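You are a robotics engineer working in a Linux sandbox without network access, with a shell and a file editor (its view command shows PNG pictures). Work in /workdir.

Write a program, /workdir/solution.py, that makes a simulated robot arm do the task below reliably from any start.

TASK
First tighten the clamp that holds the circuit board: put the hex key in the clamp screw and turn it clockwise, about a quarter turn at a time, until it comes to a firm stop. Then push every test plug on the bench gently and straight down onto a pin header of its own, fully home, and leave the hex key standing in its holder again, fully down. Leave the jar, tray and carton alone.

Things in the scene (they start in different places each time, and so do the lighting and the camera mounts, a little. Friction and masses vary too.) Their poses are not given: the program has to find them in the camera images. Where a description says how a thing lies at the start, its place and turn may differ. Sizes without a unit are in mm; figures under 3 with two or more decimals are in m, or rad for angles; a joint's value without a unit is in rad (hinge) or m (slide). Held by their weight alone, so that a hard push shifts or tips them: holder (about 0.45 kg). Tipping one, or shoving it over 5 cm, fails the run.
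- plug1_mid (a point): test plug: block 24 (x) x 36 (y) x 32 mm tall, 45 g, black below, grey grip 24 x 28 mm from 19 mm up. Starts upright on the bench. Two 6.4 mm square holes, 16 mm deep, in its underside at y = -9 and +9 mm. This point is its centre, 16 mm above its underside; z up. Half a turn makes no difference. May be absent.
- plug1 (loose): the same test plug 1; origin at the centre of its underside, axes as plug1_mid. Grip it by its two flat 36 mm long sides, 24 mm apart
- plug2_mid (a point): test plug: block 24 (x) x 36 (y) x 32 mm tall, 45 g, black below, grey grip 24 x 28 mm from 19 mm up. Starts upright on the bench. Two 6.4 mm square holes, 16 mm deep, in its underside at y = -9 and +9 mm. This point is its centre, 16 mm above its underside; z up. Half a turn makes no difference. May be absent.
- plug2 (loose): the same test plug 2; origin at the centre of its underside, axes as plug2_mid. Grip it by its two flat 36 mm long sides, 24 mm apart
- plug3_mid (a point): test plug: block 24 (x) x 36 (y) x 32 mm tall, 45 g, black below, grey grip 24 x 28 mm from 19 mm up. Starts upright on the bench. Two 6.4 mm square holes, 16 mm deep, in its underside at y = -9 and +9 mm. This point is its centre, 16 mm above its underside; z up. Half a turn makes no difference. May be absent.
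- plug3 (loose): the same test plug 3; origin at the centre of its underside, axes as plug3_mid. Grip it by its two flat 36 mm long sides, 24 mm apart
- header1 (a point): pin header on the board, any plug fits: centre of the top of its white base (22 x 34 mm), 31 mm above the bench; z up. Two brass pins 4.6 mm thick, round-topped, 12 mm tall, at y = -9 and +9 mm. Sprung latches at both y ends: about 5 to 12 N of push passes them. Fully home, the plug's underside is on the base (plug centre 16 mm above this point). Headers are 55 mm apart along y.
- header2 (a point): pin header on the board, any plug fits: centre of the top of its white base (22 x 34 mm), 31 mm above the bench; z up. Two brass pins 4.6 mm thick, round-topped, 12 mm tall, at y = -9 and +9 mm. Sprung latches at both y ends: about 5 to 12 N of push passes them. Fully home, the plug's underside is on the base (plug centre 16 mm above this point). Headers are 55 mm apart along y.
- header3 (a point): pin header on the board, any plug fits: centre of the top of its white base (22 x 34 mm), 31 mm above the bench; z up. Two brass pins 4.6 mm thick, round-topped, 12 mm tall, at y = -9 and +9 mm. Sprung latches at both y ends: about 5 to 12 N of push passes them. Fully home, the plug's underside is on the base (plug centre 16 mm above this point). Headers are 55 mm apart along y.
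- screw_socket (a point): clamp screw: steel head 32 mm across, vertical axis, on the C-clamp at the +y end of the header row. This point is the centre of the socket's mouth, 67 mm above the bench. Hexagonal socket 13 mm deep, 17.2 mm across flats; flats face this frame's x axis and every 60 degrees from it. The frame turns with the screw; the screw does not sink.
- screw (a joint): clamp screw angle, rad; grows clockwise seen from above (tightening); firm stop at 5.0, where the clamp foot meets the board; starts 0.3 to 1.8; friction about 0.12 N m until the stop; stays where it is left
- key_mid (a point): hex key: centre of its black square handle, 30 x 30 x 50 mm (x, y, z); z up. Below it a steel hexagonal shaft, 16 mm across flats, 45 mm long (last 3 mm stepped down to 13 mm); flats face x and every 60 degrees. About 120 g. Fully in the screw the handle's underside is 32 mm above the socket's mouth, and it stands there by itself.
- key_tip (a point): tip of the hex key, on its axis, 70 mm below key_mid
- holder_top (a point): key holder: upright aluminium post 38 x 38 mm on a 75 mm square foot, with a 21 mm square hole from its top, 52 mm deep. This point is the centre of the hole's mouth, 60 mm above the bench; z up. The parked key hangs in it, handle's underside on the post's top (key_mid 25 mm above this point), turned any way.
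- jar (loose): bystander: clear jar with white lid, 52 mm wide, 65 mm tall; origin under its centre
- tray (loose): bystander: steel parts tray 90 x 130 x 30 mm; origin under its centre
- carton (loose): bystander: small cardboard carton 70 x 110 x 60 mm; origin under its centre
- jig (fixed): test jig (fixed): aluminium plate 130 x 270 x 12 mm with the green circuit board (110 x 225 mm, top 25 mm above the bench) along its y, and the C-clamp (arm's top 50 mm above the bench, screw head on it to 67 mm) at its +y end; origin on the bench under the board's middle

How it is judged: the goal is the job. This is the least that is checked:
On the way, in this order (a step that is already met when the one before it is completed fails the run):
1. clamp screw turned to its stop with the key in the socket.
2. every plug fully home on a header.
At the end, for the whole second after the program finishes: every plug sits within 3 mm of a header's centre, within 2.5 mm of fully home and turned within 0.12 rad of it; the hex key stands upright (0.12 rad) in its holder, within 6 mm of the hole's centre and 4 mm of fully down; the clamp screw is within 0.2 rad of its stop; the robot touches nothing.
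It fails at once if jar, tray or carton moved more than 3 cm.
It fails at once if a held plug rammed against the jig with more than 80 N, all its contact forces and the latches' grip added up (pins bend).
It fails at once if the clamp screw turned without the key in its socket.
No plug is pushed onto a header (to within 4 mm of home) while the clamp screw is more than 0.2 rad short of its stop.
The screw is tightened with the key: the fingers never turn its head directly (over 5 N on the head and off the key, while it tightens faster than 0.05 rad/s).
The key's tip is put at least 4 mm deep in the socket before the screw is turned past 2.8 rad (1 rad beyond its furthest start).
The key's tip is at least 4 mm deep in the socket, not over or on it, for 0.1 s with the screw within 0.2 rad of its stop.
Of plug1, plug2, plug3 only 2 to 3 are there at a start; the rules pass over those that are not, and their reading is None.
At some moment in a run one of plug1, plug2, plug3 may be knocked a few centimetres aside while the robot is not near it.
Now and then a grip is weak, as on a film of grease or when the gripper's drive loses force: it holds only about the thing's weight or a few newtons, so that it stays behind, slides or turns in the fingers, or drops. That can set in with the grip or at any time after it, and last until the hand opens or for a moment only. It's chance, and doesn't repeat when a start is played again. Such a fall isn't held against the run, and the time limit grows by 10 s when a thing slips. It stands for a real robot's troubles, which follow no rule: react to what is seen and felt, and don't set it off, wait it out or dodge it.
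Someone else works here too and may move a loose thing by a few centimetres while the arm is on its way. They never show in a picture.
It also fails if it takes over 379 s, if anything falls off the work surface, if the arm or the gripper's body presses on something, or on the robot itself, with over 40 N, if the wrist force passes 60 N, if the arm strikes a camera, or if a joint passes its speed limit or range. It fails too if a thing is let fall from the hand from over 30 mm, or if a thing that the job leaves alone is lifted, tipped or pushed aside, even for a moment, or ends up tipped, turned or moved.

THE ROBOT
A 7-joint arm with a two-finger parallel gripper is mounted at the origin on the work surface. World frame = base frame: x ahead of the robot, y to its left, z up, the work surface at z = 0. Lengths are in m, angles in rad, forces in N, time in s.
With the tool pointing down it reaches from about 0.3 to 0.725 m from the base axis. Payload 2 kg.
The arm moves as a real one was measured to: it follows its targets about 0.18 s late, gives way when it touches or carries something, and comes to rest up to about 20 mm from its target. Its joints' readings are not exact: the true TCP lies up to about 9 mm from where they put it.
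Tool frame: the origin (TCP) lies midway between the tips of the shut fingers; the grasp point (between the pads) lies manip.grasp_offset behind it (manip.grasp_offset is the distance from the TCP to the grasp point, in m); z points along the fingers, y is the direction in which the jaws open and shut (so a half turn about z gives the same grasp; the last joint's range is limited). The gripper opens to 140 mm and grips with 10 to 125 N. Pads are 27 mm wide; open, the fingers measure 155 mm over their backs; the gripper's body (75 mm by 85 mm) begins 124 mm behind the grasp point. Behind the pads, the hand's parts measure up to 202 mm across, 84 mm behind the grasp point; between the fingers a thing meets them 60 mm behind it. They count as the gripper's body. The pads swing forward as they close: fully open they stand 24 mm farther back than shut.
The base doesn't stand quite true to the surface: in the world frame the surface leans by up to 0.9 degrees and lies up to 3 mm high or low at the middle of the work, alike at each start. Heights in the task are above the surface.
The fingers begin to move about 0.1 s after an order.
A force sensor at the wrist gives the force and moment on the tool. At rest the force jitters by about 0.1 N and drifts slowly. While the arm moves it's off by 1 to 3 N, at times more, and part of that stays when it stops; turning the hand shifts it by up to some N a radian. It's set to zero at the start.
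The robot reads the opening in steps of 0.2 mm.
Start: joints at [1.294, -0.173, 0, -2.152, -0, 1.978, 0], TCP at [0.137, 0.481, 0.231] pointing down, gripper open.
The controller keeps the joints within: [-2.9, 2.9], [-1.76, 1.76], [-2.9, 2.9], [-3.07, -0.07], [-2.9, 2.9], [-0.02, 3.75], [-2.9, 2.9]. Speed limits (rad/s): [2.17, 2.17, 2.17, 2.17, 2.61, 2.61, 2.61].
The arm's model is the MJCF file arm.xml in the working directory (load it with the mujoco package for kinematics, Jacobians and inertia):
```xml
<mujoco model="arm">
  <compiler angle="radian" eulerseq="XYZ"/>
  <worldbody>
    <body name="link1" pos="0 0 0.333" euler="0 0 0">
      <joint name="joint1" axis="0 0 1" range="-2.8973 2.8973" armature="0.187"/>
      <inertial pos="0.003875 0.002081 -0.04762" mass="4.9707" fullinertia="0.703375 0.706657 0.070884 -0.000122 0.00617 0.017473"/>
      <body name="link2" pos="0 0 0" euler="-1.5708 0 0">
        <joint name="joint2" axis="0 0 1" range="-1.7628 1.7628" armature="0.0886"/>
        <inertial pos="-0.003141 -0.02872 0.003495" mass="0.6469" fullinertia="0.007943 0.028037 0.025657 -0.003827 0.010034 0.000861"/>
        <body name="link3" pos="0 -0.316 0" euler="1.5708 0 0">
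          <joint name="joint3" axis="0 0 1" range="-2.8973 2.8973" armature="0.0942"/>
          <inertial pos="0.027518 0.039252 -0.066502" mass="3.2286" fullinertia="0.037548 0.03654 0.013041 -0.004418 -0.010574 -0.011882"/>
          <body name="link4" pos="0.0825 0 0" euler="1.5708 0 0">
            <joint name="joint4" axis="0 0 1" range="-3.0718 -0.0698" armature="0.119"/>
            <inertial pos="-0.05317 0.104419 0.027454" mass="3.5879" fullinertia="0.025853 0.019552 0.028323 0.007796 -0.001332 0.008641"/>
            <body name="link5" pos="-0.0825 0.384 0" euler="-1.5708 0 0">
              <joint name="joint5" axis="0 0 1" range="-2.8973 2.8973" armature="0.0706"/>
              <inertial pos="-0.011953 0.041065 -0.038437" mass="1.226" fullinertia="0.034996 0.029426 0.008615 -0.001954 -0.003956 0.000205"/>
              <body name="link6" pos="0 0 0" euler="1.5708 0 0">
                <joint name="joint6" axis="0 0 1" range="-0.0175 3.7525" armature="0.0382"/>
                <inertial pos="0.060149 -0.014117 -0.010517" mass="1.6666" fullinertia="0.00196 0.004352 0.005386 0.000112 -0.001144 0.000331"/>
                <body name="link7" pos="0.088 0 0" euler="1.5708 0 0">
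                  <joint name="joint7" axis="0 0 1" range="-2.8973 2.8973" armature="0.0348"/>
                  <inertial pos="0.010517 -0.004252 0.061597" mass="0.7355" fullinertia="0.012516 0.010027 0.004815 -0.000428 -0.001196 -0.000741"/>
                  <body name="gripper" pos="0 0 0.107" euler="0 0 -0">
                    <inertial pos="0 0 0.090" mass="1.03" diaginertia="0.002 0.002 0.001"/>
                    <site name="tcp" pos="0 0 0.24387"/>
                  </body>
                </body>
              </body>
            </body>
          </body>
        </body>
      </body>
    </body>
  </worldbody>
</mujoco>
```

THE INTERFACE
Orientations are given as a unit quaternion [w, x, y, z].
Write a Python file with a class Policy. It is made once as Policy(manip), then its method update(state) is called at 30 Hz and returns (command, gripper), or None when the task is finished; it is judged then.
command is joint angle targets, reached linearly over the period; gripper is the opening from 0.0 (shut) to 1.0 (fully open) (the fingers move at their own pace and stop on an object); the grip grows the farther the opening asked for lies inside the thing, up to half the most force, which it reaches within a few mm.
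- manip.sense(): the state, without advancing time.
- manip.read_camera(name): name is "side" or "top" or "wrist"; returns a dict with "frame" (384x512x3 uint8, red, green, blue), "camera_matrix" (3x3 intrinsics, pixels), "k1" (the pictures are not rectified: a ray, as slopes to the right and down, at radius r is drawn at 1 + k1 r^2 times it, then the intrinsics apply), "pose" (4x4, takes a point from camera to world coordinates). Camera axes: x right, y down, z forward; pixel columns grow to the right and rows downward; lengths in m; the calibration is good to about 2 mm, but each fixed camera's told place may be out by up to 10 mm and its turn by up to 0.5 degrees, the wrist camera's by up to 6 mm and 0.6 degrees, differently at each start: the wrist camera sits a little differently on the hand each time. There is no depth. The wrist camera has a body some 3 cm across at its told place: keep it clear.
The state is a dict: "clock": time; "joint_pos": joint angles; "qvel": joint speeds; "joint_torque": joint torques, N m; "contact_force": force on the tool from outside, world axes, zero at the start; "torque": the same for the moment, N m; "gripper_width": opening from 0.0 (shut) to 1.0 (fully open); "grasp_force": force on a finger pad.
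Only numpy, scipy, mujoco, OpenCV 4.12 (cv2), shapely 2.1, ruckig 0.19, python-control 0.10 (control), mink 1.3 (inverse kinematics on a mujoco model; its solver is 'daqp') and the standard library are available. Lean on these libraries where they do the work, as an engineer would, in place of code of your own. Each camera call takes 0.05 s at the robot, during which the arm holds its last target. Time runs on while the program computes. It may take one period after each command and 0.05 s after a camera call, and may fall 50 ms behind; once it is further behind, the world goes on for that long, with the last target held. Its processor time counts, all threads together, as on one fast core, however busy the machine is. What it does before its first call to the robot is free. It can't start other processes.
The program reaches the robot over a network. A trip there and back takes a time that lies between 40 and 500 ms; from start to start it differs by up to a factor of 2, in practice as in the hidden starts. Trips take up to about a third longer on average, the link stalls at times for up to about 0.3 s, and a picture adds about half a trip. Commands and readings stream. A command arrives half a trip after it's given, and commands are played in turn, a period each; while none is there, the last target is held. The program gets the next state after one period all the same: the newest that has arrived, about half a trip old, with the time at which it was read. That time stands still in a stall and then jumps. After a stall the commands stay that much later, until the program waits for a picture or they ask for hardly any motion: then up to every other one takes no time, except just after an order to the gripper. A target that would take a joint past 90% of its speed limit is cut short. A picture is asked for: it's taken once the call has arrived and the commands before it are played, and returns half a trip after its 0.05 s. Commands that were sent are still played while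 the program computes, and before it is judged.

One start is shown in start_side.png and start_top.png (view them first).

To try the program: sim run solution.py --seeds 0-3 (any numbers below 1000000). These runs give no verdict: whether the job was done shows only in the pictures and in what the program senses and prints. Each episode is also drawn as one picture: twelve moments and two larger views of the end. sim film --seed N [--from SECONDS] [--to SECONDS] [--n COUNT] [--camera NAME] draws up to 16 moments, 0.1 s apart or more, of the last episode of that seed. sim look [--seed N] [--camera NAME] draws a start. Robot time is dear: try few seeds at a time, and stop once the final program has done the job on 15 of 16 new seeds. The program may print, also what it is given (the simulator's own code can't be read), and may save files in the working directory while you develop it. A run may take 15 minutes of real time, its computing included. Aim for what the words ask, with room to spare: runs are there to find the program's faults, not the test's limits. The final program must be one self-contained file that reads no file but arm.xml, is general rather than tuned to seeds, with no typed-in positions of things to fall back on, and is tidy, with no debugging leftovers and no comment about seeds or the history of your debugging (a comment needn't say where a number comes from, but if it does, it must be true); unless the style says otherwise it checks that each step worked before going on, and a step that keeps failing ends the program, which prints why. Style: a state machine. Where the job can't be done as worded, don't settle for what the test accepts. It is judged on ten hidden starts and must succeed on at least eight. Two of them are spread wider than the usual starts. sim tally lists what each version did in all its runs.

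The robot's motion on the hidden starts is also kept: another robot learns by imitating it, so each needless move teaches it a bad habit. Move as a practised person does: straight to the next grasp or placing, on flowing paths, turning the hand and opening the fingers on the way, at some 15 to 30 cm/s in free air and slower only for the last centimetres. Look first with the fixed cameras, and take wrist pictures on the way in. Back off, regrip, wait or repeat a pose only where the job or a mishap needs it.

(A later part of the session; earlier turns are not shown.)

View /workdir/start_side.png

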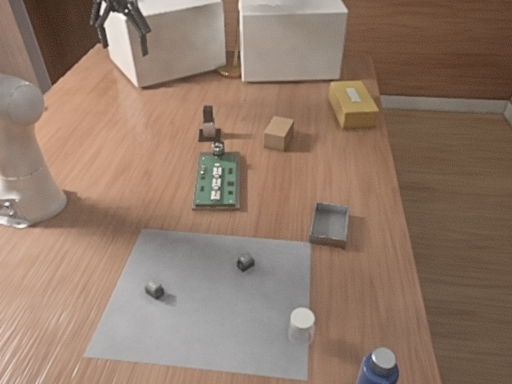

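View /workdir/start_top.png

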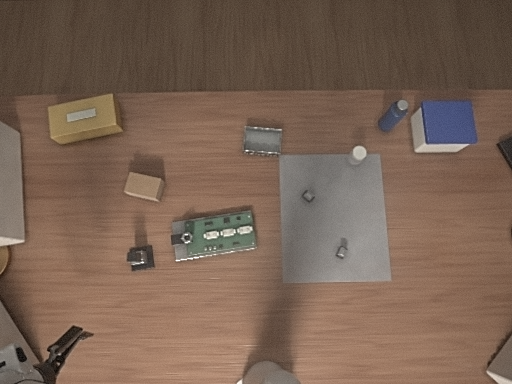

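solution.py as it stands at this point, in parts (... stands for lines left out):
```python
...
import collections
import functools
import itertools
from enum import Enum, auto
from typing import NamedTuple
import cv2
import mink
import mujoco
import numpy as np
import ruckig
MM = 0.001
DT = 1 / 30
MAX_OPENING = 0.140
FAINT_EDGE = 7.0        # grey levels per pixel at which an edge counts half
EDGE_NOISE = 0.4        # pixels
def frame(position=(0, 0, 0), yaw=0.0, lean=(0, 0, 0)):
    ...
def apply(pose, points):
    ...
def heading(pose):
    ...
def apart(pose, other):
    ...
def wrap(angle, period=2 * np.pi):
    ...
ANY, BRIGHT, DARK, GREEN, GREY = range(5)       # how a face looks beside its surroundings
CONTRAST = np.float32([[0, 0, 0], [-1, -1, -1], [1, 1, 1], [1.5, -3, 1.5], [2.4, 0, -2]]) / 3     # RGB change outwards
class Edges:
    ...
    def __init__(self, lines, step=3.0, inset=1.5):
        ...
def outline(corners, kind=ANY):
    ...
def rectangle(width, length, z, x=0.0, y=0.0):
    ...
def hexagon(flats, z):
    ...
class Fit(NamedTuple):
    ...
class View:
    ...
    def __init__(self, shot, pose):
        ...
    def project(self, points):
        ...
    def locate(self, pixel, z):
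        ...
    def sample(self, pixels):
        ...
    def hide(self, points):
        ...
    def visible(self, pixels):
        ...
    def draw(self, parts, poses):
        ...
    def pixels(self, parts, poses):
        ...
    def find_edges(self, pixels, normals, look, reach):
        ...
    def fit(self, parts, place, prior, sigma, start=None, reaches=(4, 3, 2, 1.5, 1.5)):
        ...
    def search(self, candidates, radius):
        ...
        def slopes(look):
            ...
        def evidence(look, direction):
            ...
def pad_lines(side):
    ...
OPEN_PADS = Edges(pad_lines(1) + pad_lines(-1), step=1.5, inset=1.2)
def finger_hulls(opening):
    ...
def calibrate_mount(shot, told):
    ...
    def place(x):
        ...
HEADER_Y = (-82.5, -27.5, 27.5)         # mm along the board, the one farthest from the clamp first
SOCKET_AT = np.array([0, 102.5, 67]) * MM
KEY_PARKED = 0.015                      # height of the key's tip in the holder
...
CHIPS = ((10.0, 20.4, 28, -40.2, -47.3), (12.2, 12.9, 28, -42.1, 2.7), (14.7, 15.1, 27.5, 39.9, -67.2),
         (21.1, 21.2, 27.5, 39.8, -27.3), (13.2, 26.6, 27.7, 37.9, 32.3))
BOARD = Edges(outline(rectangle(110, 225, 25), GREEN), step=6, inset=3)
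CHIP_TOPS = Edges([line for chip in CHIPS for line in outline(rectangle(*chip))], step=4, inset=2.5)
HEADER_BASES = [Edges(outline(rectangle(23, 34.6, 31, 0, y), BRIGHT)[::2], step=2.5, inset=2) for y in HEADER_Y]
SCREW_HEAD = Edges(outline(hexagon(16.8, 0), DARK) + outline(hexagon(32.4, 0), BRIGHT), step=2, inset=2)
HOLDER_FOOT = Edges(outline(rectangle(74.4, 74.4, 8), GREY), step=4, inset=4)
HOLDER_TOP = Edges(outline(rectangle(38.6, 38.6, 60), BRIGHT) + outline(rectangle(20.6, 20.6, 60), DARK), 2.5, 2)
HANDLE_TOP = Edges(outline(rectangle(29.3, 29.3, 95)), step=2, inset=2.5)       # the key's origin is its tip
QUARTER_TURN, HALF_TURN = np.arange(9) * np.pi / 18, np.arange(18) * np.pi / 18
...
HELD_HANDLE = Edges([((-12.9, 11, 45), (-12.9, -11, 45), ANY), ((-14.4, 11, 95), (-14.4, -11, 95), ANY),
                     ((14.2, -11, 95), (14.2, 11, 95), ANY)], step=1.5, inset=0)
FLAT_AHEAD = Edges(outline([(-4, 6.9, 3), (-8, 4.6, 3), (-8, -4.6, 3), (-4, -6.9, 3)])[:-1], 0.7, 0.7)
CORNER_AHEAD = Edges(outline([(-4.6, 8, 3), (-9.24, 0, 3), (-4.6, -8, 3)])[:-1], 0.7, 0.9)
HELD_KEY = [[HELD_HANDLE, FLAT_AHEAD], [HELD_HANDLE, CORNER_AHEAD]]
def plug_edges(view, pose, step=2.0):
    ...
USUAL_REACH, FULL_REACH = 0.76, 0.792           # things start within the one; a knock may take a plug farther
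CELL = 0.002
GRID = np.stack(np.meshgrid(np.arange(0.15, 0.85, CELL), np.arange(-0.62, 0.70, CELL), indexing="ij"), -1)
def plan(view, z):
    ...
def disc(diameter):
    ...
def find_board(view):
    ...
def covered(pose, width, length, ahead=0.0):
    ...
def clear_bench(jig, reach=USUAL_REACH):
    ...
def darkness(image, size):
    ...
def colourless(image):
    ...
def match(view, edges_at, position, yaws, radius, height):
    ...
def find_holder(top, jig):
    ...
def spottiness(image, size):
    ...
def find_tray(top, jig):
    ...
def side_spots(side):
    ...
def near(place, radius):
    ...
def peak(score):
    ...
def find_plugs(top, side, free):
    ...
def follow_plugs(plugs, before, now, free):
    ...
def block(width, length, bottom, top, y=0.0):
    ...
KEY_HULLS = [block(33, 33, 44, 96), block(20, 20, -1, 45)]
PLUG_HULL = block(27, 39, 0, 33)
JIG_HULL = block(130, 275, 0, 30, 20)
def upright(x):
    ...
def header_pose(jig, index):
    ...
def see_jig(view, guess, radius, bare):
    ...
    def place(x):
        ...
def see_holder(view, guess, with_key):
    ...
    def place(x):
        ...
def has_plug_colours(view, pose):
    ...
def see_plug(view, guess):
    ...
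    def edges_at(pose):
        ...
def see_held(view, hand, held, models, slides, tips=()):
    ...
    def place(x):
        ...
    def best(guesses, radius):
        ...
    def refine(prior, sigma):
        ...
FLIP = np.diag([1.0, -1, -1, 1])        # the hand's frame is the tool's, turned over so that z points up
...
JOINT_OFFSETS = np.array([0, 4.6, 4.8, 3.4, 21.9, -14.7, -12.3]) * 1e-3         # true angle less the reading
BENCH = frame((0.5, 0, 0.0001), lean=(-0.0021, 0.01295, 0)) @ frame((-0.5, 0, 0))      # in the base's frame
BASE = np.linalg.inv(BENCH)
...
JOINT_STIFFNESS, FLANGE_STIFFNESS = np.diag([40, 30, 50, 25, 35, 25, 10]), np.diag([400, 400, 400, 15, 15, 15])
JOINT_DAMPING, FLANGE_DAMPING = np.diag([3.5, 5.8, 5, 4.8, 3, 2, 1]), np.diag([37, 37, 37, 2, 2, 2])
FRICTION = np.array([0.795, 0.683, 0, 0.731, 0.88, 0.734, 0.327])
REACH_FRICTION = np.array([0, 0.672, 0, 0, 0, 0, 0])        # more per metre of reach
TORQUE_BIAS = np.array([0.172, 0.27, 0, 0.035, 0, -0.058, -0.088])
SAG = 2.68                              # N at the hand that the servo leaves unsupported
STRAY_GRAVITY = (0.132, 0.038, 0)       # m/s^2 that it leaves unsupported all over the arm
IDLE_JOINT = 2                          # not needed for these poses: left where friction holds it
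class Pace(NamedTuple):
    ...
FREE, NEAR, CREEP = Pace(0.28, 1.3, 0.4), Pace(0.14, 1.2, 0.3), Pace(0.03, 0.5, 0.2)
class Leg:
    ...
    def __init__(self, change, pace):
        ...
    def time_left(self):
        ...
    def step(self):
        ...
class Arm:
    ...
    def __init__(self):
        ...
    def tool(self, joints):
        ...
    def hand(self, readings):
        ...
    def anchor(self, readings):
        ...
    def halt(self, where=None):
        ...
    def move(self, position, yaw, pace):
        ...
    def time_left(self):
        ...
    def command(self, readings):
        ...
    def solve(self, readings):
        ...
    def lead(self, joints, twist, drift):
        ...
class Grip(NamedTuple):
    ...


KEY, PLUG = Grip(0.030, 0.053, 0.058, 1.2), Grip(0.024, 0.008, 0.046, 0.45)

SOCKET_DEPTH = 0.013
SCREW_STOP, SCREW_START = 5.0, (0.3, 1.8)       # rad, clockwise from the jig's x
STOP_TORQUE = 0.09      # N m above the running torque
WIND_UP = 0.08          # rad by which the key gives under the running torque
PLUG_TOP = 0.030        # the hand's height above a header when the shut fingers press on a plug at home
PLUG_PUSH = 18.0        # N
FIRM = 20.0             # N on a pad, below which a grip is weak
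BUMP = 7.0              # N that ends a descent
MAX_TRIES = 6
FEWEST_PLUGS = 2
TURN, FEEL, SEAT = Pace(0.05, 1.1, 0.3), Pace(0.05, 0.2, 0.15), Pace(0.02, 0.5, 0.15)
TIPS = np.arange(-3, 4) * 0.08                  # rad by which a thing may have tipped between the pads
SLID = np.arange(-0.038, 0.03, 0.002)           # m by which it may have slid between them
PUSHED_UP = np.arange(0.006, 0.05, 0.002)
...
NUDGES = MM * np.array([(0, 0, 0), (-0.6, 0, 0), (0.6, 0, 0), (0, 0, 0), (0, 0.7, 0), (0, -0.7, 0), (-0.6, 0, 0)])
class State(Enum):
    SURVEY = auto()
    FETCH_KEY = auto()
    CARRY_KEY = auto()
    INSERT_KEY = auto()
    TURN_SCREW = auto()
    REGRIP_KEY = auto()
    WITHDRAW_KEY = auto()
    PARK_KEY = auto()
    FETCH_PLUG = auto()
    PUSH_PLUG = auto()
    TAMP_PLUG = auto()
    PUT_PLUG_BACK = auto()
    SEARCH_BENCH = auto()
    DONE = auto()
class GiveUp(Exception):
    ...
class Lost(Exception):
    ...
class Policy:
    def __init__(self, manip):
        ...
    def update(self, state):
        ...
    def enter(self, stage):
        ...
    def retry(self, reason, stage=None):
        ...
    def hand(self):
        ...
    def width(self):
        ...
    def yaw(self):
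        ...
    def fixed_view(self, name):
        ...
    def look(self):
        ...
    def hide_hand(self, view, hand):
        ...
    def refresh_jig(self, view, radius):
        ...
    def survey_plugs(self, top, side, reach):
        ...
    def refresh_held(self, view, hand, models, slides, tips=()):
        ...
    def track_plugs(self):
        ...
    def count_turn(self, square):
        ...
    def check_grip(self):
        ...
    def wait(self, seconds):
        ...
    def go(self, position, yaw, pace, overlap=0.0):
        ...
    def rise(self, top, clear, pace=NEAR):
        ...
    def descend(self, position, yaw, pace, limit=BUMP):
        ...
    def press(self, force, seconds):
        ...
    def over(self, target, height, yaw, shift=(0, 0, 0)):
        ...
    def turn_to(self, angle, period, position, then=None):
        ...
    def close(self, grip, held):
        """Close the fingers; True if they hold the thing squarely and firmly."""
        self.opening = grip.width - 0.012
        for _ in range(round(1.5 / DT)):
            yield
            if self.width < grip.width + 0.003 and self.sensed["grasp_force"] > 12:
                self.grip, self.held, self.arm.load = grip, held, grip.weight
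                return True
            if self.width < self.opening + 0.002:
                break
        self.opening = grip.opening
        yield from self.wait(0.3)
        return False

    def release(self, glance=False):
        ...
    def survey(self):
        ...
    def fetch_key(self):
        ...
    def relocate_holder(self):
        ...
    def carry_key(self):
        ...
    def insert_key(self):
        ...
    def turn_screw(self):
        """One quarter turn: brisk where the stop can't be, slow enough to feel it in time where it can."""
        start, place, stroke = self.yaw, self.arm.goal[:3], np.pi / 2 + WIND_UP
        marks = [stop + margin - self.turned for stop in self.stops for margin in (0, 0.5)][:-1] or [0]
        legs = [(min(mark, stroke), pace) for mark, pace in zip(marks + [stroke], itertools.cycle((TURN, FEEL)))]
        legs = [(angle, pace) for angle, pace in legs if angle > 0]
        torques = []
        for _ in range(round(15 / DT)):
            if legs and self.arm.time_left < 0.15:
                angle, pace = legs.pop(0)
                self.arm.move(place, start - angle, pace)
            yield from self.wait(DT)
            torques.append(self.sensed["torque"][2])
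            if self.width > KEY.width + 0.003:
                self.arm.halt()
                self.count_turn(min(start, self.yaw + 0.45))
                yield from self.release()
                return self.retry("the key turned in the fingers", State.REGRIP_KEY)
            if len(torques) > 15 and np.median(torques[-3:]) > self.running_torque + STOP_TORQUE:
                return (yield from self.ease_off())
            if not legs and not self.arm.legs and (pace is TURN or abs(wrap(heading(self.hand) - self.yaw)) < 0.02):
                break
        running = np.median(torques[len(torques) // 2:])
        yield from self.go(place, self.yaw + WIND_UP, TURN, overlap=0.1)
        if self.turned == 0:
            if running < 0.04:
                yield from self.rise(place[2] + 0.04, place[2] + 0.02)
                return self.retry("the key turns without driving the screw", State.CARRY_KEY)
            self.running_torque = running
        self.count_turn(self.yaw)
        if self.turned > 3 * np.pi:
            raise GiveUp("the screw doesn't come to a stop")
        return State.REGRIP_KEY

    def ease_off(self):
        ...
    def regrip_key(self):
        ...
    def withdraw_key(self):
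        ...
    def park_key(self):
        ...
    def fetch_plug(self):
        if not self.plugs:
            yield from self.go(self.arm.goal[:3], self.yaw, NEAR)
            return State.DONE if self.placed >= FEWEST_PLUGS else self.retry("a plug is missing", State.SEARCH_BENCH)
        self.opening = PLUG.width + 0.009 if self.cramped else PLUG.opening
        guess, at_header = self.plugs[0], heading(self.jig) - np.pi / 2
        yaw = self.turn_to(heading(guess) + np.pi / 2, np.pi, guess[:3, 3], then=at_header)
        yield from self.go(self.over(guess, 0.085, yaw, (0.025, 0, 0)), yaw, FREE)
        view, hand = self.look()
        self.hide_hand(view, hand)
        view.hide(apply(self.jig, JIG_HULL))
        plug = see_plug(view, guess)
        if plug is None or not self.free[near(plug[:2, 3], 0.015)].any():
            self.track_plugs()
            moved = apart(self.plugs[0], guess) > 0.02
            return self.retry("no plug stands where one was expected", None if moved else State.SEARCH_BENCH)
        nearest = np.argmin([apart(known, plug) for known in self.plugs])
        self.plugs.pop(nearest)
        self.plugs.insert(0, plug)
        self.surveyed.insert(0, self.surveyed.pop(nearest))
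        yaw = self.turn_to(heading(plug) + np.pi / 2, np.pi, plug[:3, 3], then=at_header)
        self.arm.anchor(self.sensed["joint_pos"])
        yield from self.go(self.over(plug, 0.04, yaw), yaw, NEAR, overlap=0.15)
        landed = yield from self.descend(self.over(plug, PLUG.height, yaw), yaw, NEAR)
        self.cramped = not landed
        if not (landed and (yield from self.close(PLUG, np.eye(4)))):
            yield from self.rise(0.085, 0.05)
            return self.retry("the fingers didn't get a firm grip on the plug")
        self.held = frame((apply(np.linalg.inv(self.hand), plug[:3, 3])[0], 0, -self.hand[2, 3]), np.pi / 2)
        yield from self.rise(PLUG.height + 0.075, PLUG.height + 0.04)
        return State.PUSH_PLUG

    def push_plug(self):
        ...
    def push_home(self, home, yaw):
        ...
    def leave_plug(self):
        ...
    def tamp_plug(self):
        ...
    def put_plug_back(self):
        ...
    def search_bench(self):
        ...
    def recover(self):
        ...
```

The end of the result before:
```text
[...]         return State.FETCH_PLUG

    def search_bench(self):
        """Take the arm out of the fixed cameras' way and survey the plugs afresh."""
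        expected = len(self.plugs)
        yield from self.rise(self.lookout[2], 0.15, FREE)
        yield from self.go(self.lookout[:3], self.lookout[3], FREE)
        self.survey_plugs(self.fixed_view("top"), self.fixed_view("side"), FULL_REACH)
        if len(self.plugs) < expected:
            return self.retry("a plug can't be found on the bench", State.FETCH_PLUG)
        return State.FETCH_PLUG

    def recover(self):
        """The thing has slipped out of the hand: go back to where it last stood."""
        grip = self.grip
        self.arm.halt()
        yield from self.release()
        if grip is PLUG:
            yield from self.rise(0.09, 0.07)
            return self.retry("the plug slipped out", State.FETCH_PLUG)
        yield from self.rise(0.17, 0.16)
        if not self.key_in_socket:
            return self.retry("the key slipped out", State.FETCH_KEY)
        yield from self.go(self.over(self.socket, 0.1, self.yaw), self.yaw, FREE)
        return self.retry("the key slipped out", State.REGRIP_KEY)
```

```bash
cd /workdir; python - <<'P'
from dev.ed import F
f=F('src/60_policy.py')
f.rep("for margin in (0, 0.5)]","for margin in (0, STOP_WINDOW)]")
f.rep("WIND_UP = 0.08 ","STOP_WINDOW = 0.56      # rad past the stop by which the hand has taken up the play and felt it\nWIND_UP = 0.08 ")
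f.rep('''        for _ in range(round(1.5 / DT)):
            yield
            if self.width < grip.width + 0.003 and self.sensed["grasp_force"] > 12:
''','''        opened = False      # until then, the readings may still be of the last grip
        for _ in range(round(2 / DT)):
            opened = opened or self.width > grip.width + 0.005
            yield
            if opened and self.width < grip.width + 0.003 and self.sensed["grasp_force"] > 12:
''')
f.rep('''            return State.DONE if self.placed >= FEWEST_PLUGS else self.retry("a plug is missing", State.SEARCH_BENCH)
''','''            if self.placed < FEWEST_PLUGS:
                return self.retry("a plug is missing", State.SEARCH_BENCH)
            print(f"Finished: the clamp is tight, the key is parked and {self.placed} plugs are home")
            return State.DONE
''')
for name,doc in dict(fetch_key="Take the key from its holder; once the clamp is tight, only see that it stands there.",
  insert_key="Line the key's flats up with the socket's and lower it in. The head's turn tells where the stop may be.",
  park_key="Lower the key into the holder, and let go once it is seen to be down.",
  fetch_plug="Look at the next plug from above, grip it by its long sides and lift it.",
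  push_plug="Measure the plug and the header in one picture, then push the plug straight down.").items():
    f.rep(f"    def {name}(self):\n",f'    def {name}(self):\n        """{doc}"""\n')
P
cat src/[0-6]*.py | grep -v '#DBG' > solution.py; awk 'length>120{print FNR}' solution.py; grep -nE "note\(|seed|DBG|print" solution.py; sim run solution.py --seeds 100-115 > final.txt; sed 's/peaks (forces.*limit)://' final.txt | cut -c1-220
```

```text
794:                print(f"Giving up in {self.stage.name}: {reason}")
809:        print(f"{self.stage.name}: {reason}")
1153:            print(f"Finished: the clamp is tight, the key is parked and {self.placed} plugs are home")
seed 100: ran (69.04 s, 0.38 s of it while the program computed)
   {'wrist_N': 16.46, 'joint_speed': 0.67}; upsets: ['plug3 knocked at 7.3 s']
  printed:
    INSERT_KEY: the key went only 3.9 mm into the socket
    PUSH_PLUG: the plug slipped out
    Finished: the clamp is tight, the key is parked and 3 plugs are home
seed 101: ran (50.78 s, 0.34 s of it while the program computed)
   {'wrist_N': 16.12, 'joint_speed': 0.53}; upsets: ['plug1 knocked at 27.4 s']
  printed:
    Finished: the clamp is tight, the key is parked and 2 plugs are home
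seed 102: ran (64.53 s, 0.36 s of it while the program computed)
   {'wrist_N': 18.63, 'joint_speed': 0.59}; upsets: ['plug2 knocked at 9.7 s', 'plug1 was moved 26 mm at 38.2 s']
  printed:
    PUSH_PLUG: the plug slid in the fingers
    Finished: the clamp is tight, the key is parked and 2 plugs are home
seed 103: ran (59.13 s, 0.34 s of it while the program computed)
   {'wrist_N': 16.07, 'joint_speed': 0.54}; upsets: ['plug3 knocked at 21.0 s', 'plug1 was moved 18 mm at 38.0 s']
  printed:
    INSERT_KEY: the key went only 3.8 mm into the socket
    Finished: the clamp is tight, the key is parked and 2 plugs are home
seed 104: ran (73.74 s, 0.42 s of it while the program computed)
   {'wrist_N': 16.92, 'joint_speed': 0.62}; upsets: ['plug1 knocked at 26.2 s']
  printed:
    Finished: the clamp is tight, the key is parked and 3 plugs are home
seed 105: ran (69.93 s, 0.37 s of it while the program computed)
   {'wrist_N': 18.26, 'joint_speed': 0.67}; upsets: ['plug2 knocked at 26.2 s', 'plug1 was moved 29 mm at 36.8 s']
  printed:
    PUSH_PLUG: the plug slid in the fingers
    Finished: the clamp is tight, the key is parked and 3 plugs are home
seed 106: ran (65.88 s, 0.47 s of it while the program computed)
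   {'wrist_N': 16.44, 'joint_speed': 0.71}; upsets: ['plug1 knocked at 40.6 s']
  printed:
    Finished: the clamp is tight, the key is parked and 3 plugs are home
seed 107: ran (66.86 s, 0.34 s of it while the program computed)
   {'wrist_N': 16.35, 'joint_speed': 0.58}; upsets: ['plug2 knocked at 46.2 s']
  printed:
    Finished: the clamp is tight, the key is parked and 3 plugs are home
seed 108: ran (70.73 s, 0.55 s of it while the program computed)
   {'wrist_N': 16.34, 'joint_speed': 0.66}; upsets: ['plug1 was moved 27 mm at 34.6 s', 'plug2 knocked at 50.2 s']
  printed:
    Finished: the clamp is tight, the key is parked and 3 plugs are home
seed 109: ran (74.39 s, 0.47 s of it while the program computed)
   {'wrist_N': 16.66, 'joint_speed': 0.54}
  printed:
    Finished: the clamp is tight, the key is parked and 3 plugs are home
seed 110: ran (64.86 s, 0.38 s of it while the program computed)
   {'wrist_N': 19.71, 'joint_speed': 0.54}; upsets: ['plug2 knocked at 53.9 s']
  printed:
    PUSH_PLUG: the plug slid in the fingers
    Finished: the clamp is tight, the key is parked and 3 plugs are home
seed 111: ran (52.28 s, 0.39 s of it while the program computed)
   {'wrist_N': 16.57, 'joint_speed': 0.59}; upsets: ['plug2 knocked at 11.6 s']
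  printed:
    Finished: the clamp is tight, the key is parked and 2 plugs are home
seed 112: ran (70.21 s, 0.47 s of it while the program computed)
   {'wrist_N': 16.53, 'joint_speed': 0.64}; upsets: ['plug1 knocked at 48.4 s']
  printed:
    Finished: the clamp is tight, the key is parked and 3 plugs are home
seed 113: ran (51.78 s, 0.34 s of it while the program computed)
   {'wrist_N': 16.8, 'joint_speed': 0.65}
  printed:
    Finished: the clamp is tight, the key is parked and 2 plugs are home
seed 114: ran (72.13 s, 0.46 s of it while the program computed)
   {'wrist_N': 16.44, 'joint_speed': 0.69}; upsets: ['plug1 knocked at 8.0 s']
  printed:
    CARRY_KEY: the key slipped out
    PUSH_PLUG: the plug slid in the fingers
    Finished: the clamp is tight, the key is parked and 3 plugs are home
seed 115: ran (66.68 s, 0.42 s of it while the program computed)
   {'wrist_N': 16.55, 'joint_speed': 0.66}; upsets: ['plug1 knocked at 30.7 s']
  printed:
    PUSH_PLUG: the plug slid in the fingers
    Finished: the clamp is tight, the key is parked and 3 plugs are home
seed 100 drawn, picture: /workdir/pics/film_83_100.png
seed 101 drawn, picture: /workdir/pics/film_83_101.png
seed 102 drawn, picture: /workdir/pics/film_83_102.png
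seed 103 drawn, picture: /workdir/pics/film_83_103.png
seed 104 drawn, picture: /workdir/pics/film_83_104.png
seed 105 drawn, picture: /workdir/pics/film_83_105.png
seed 106 drawn, picture: /workdir/pics/film_83_106.png
seed 107 drawn, picture: /workdir/pics/film_83_107.png
seed 108 drawn, picture: /workdir/pics/film_83_108.png
seed 109 drawn, picture: /workdir/pics/film_83_109.png
seed 110 drawn, picture: /workdir/pics/film_83_110.png
seed 111 drawn, picture: /workdir/pics/film_83_111.png
seed 112 drawn, picture: /workdir/pics/film_83_112.png
seed 113 drawn, picture: /workdir/pics/film_83_113.png
seed 114 drawn, picture: /workdir/pics/film_83_114.png
seed 115 drawn, picture: /workdir/pics/film_83_115.png
16 run
```

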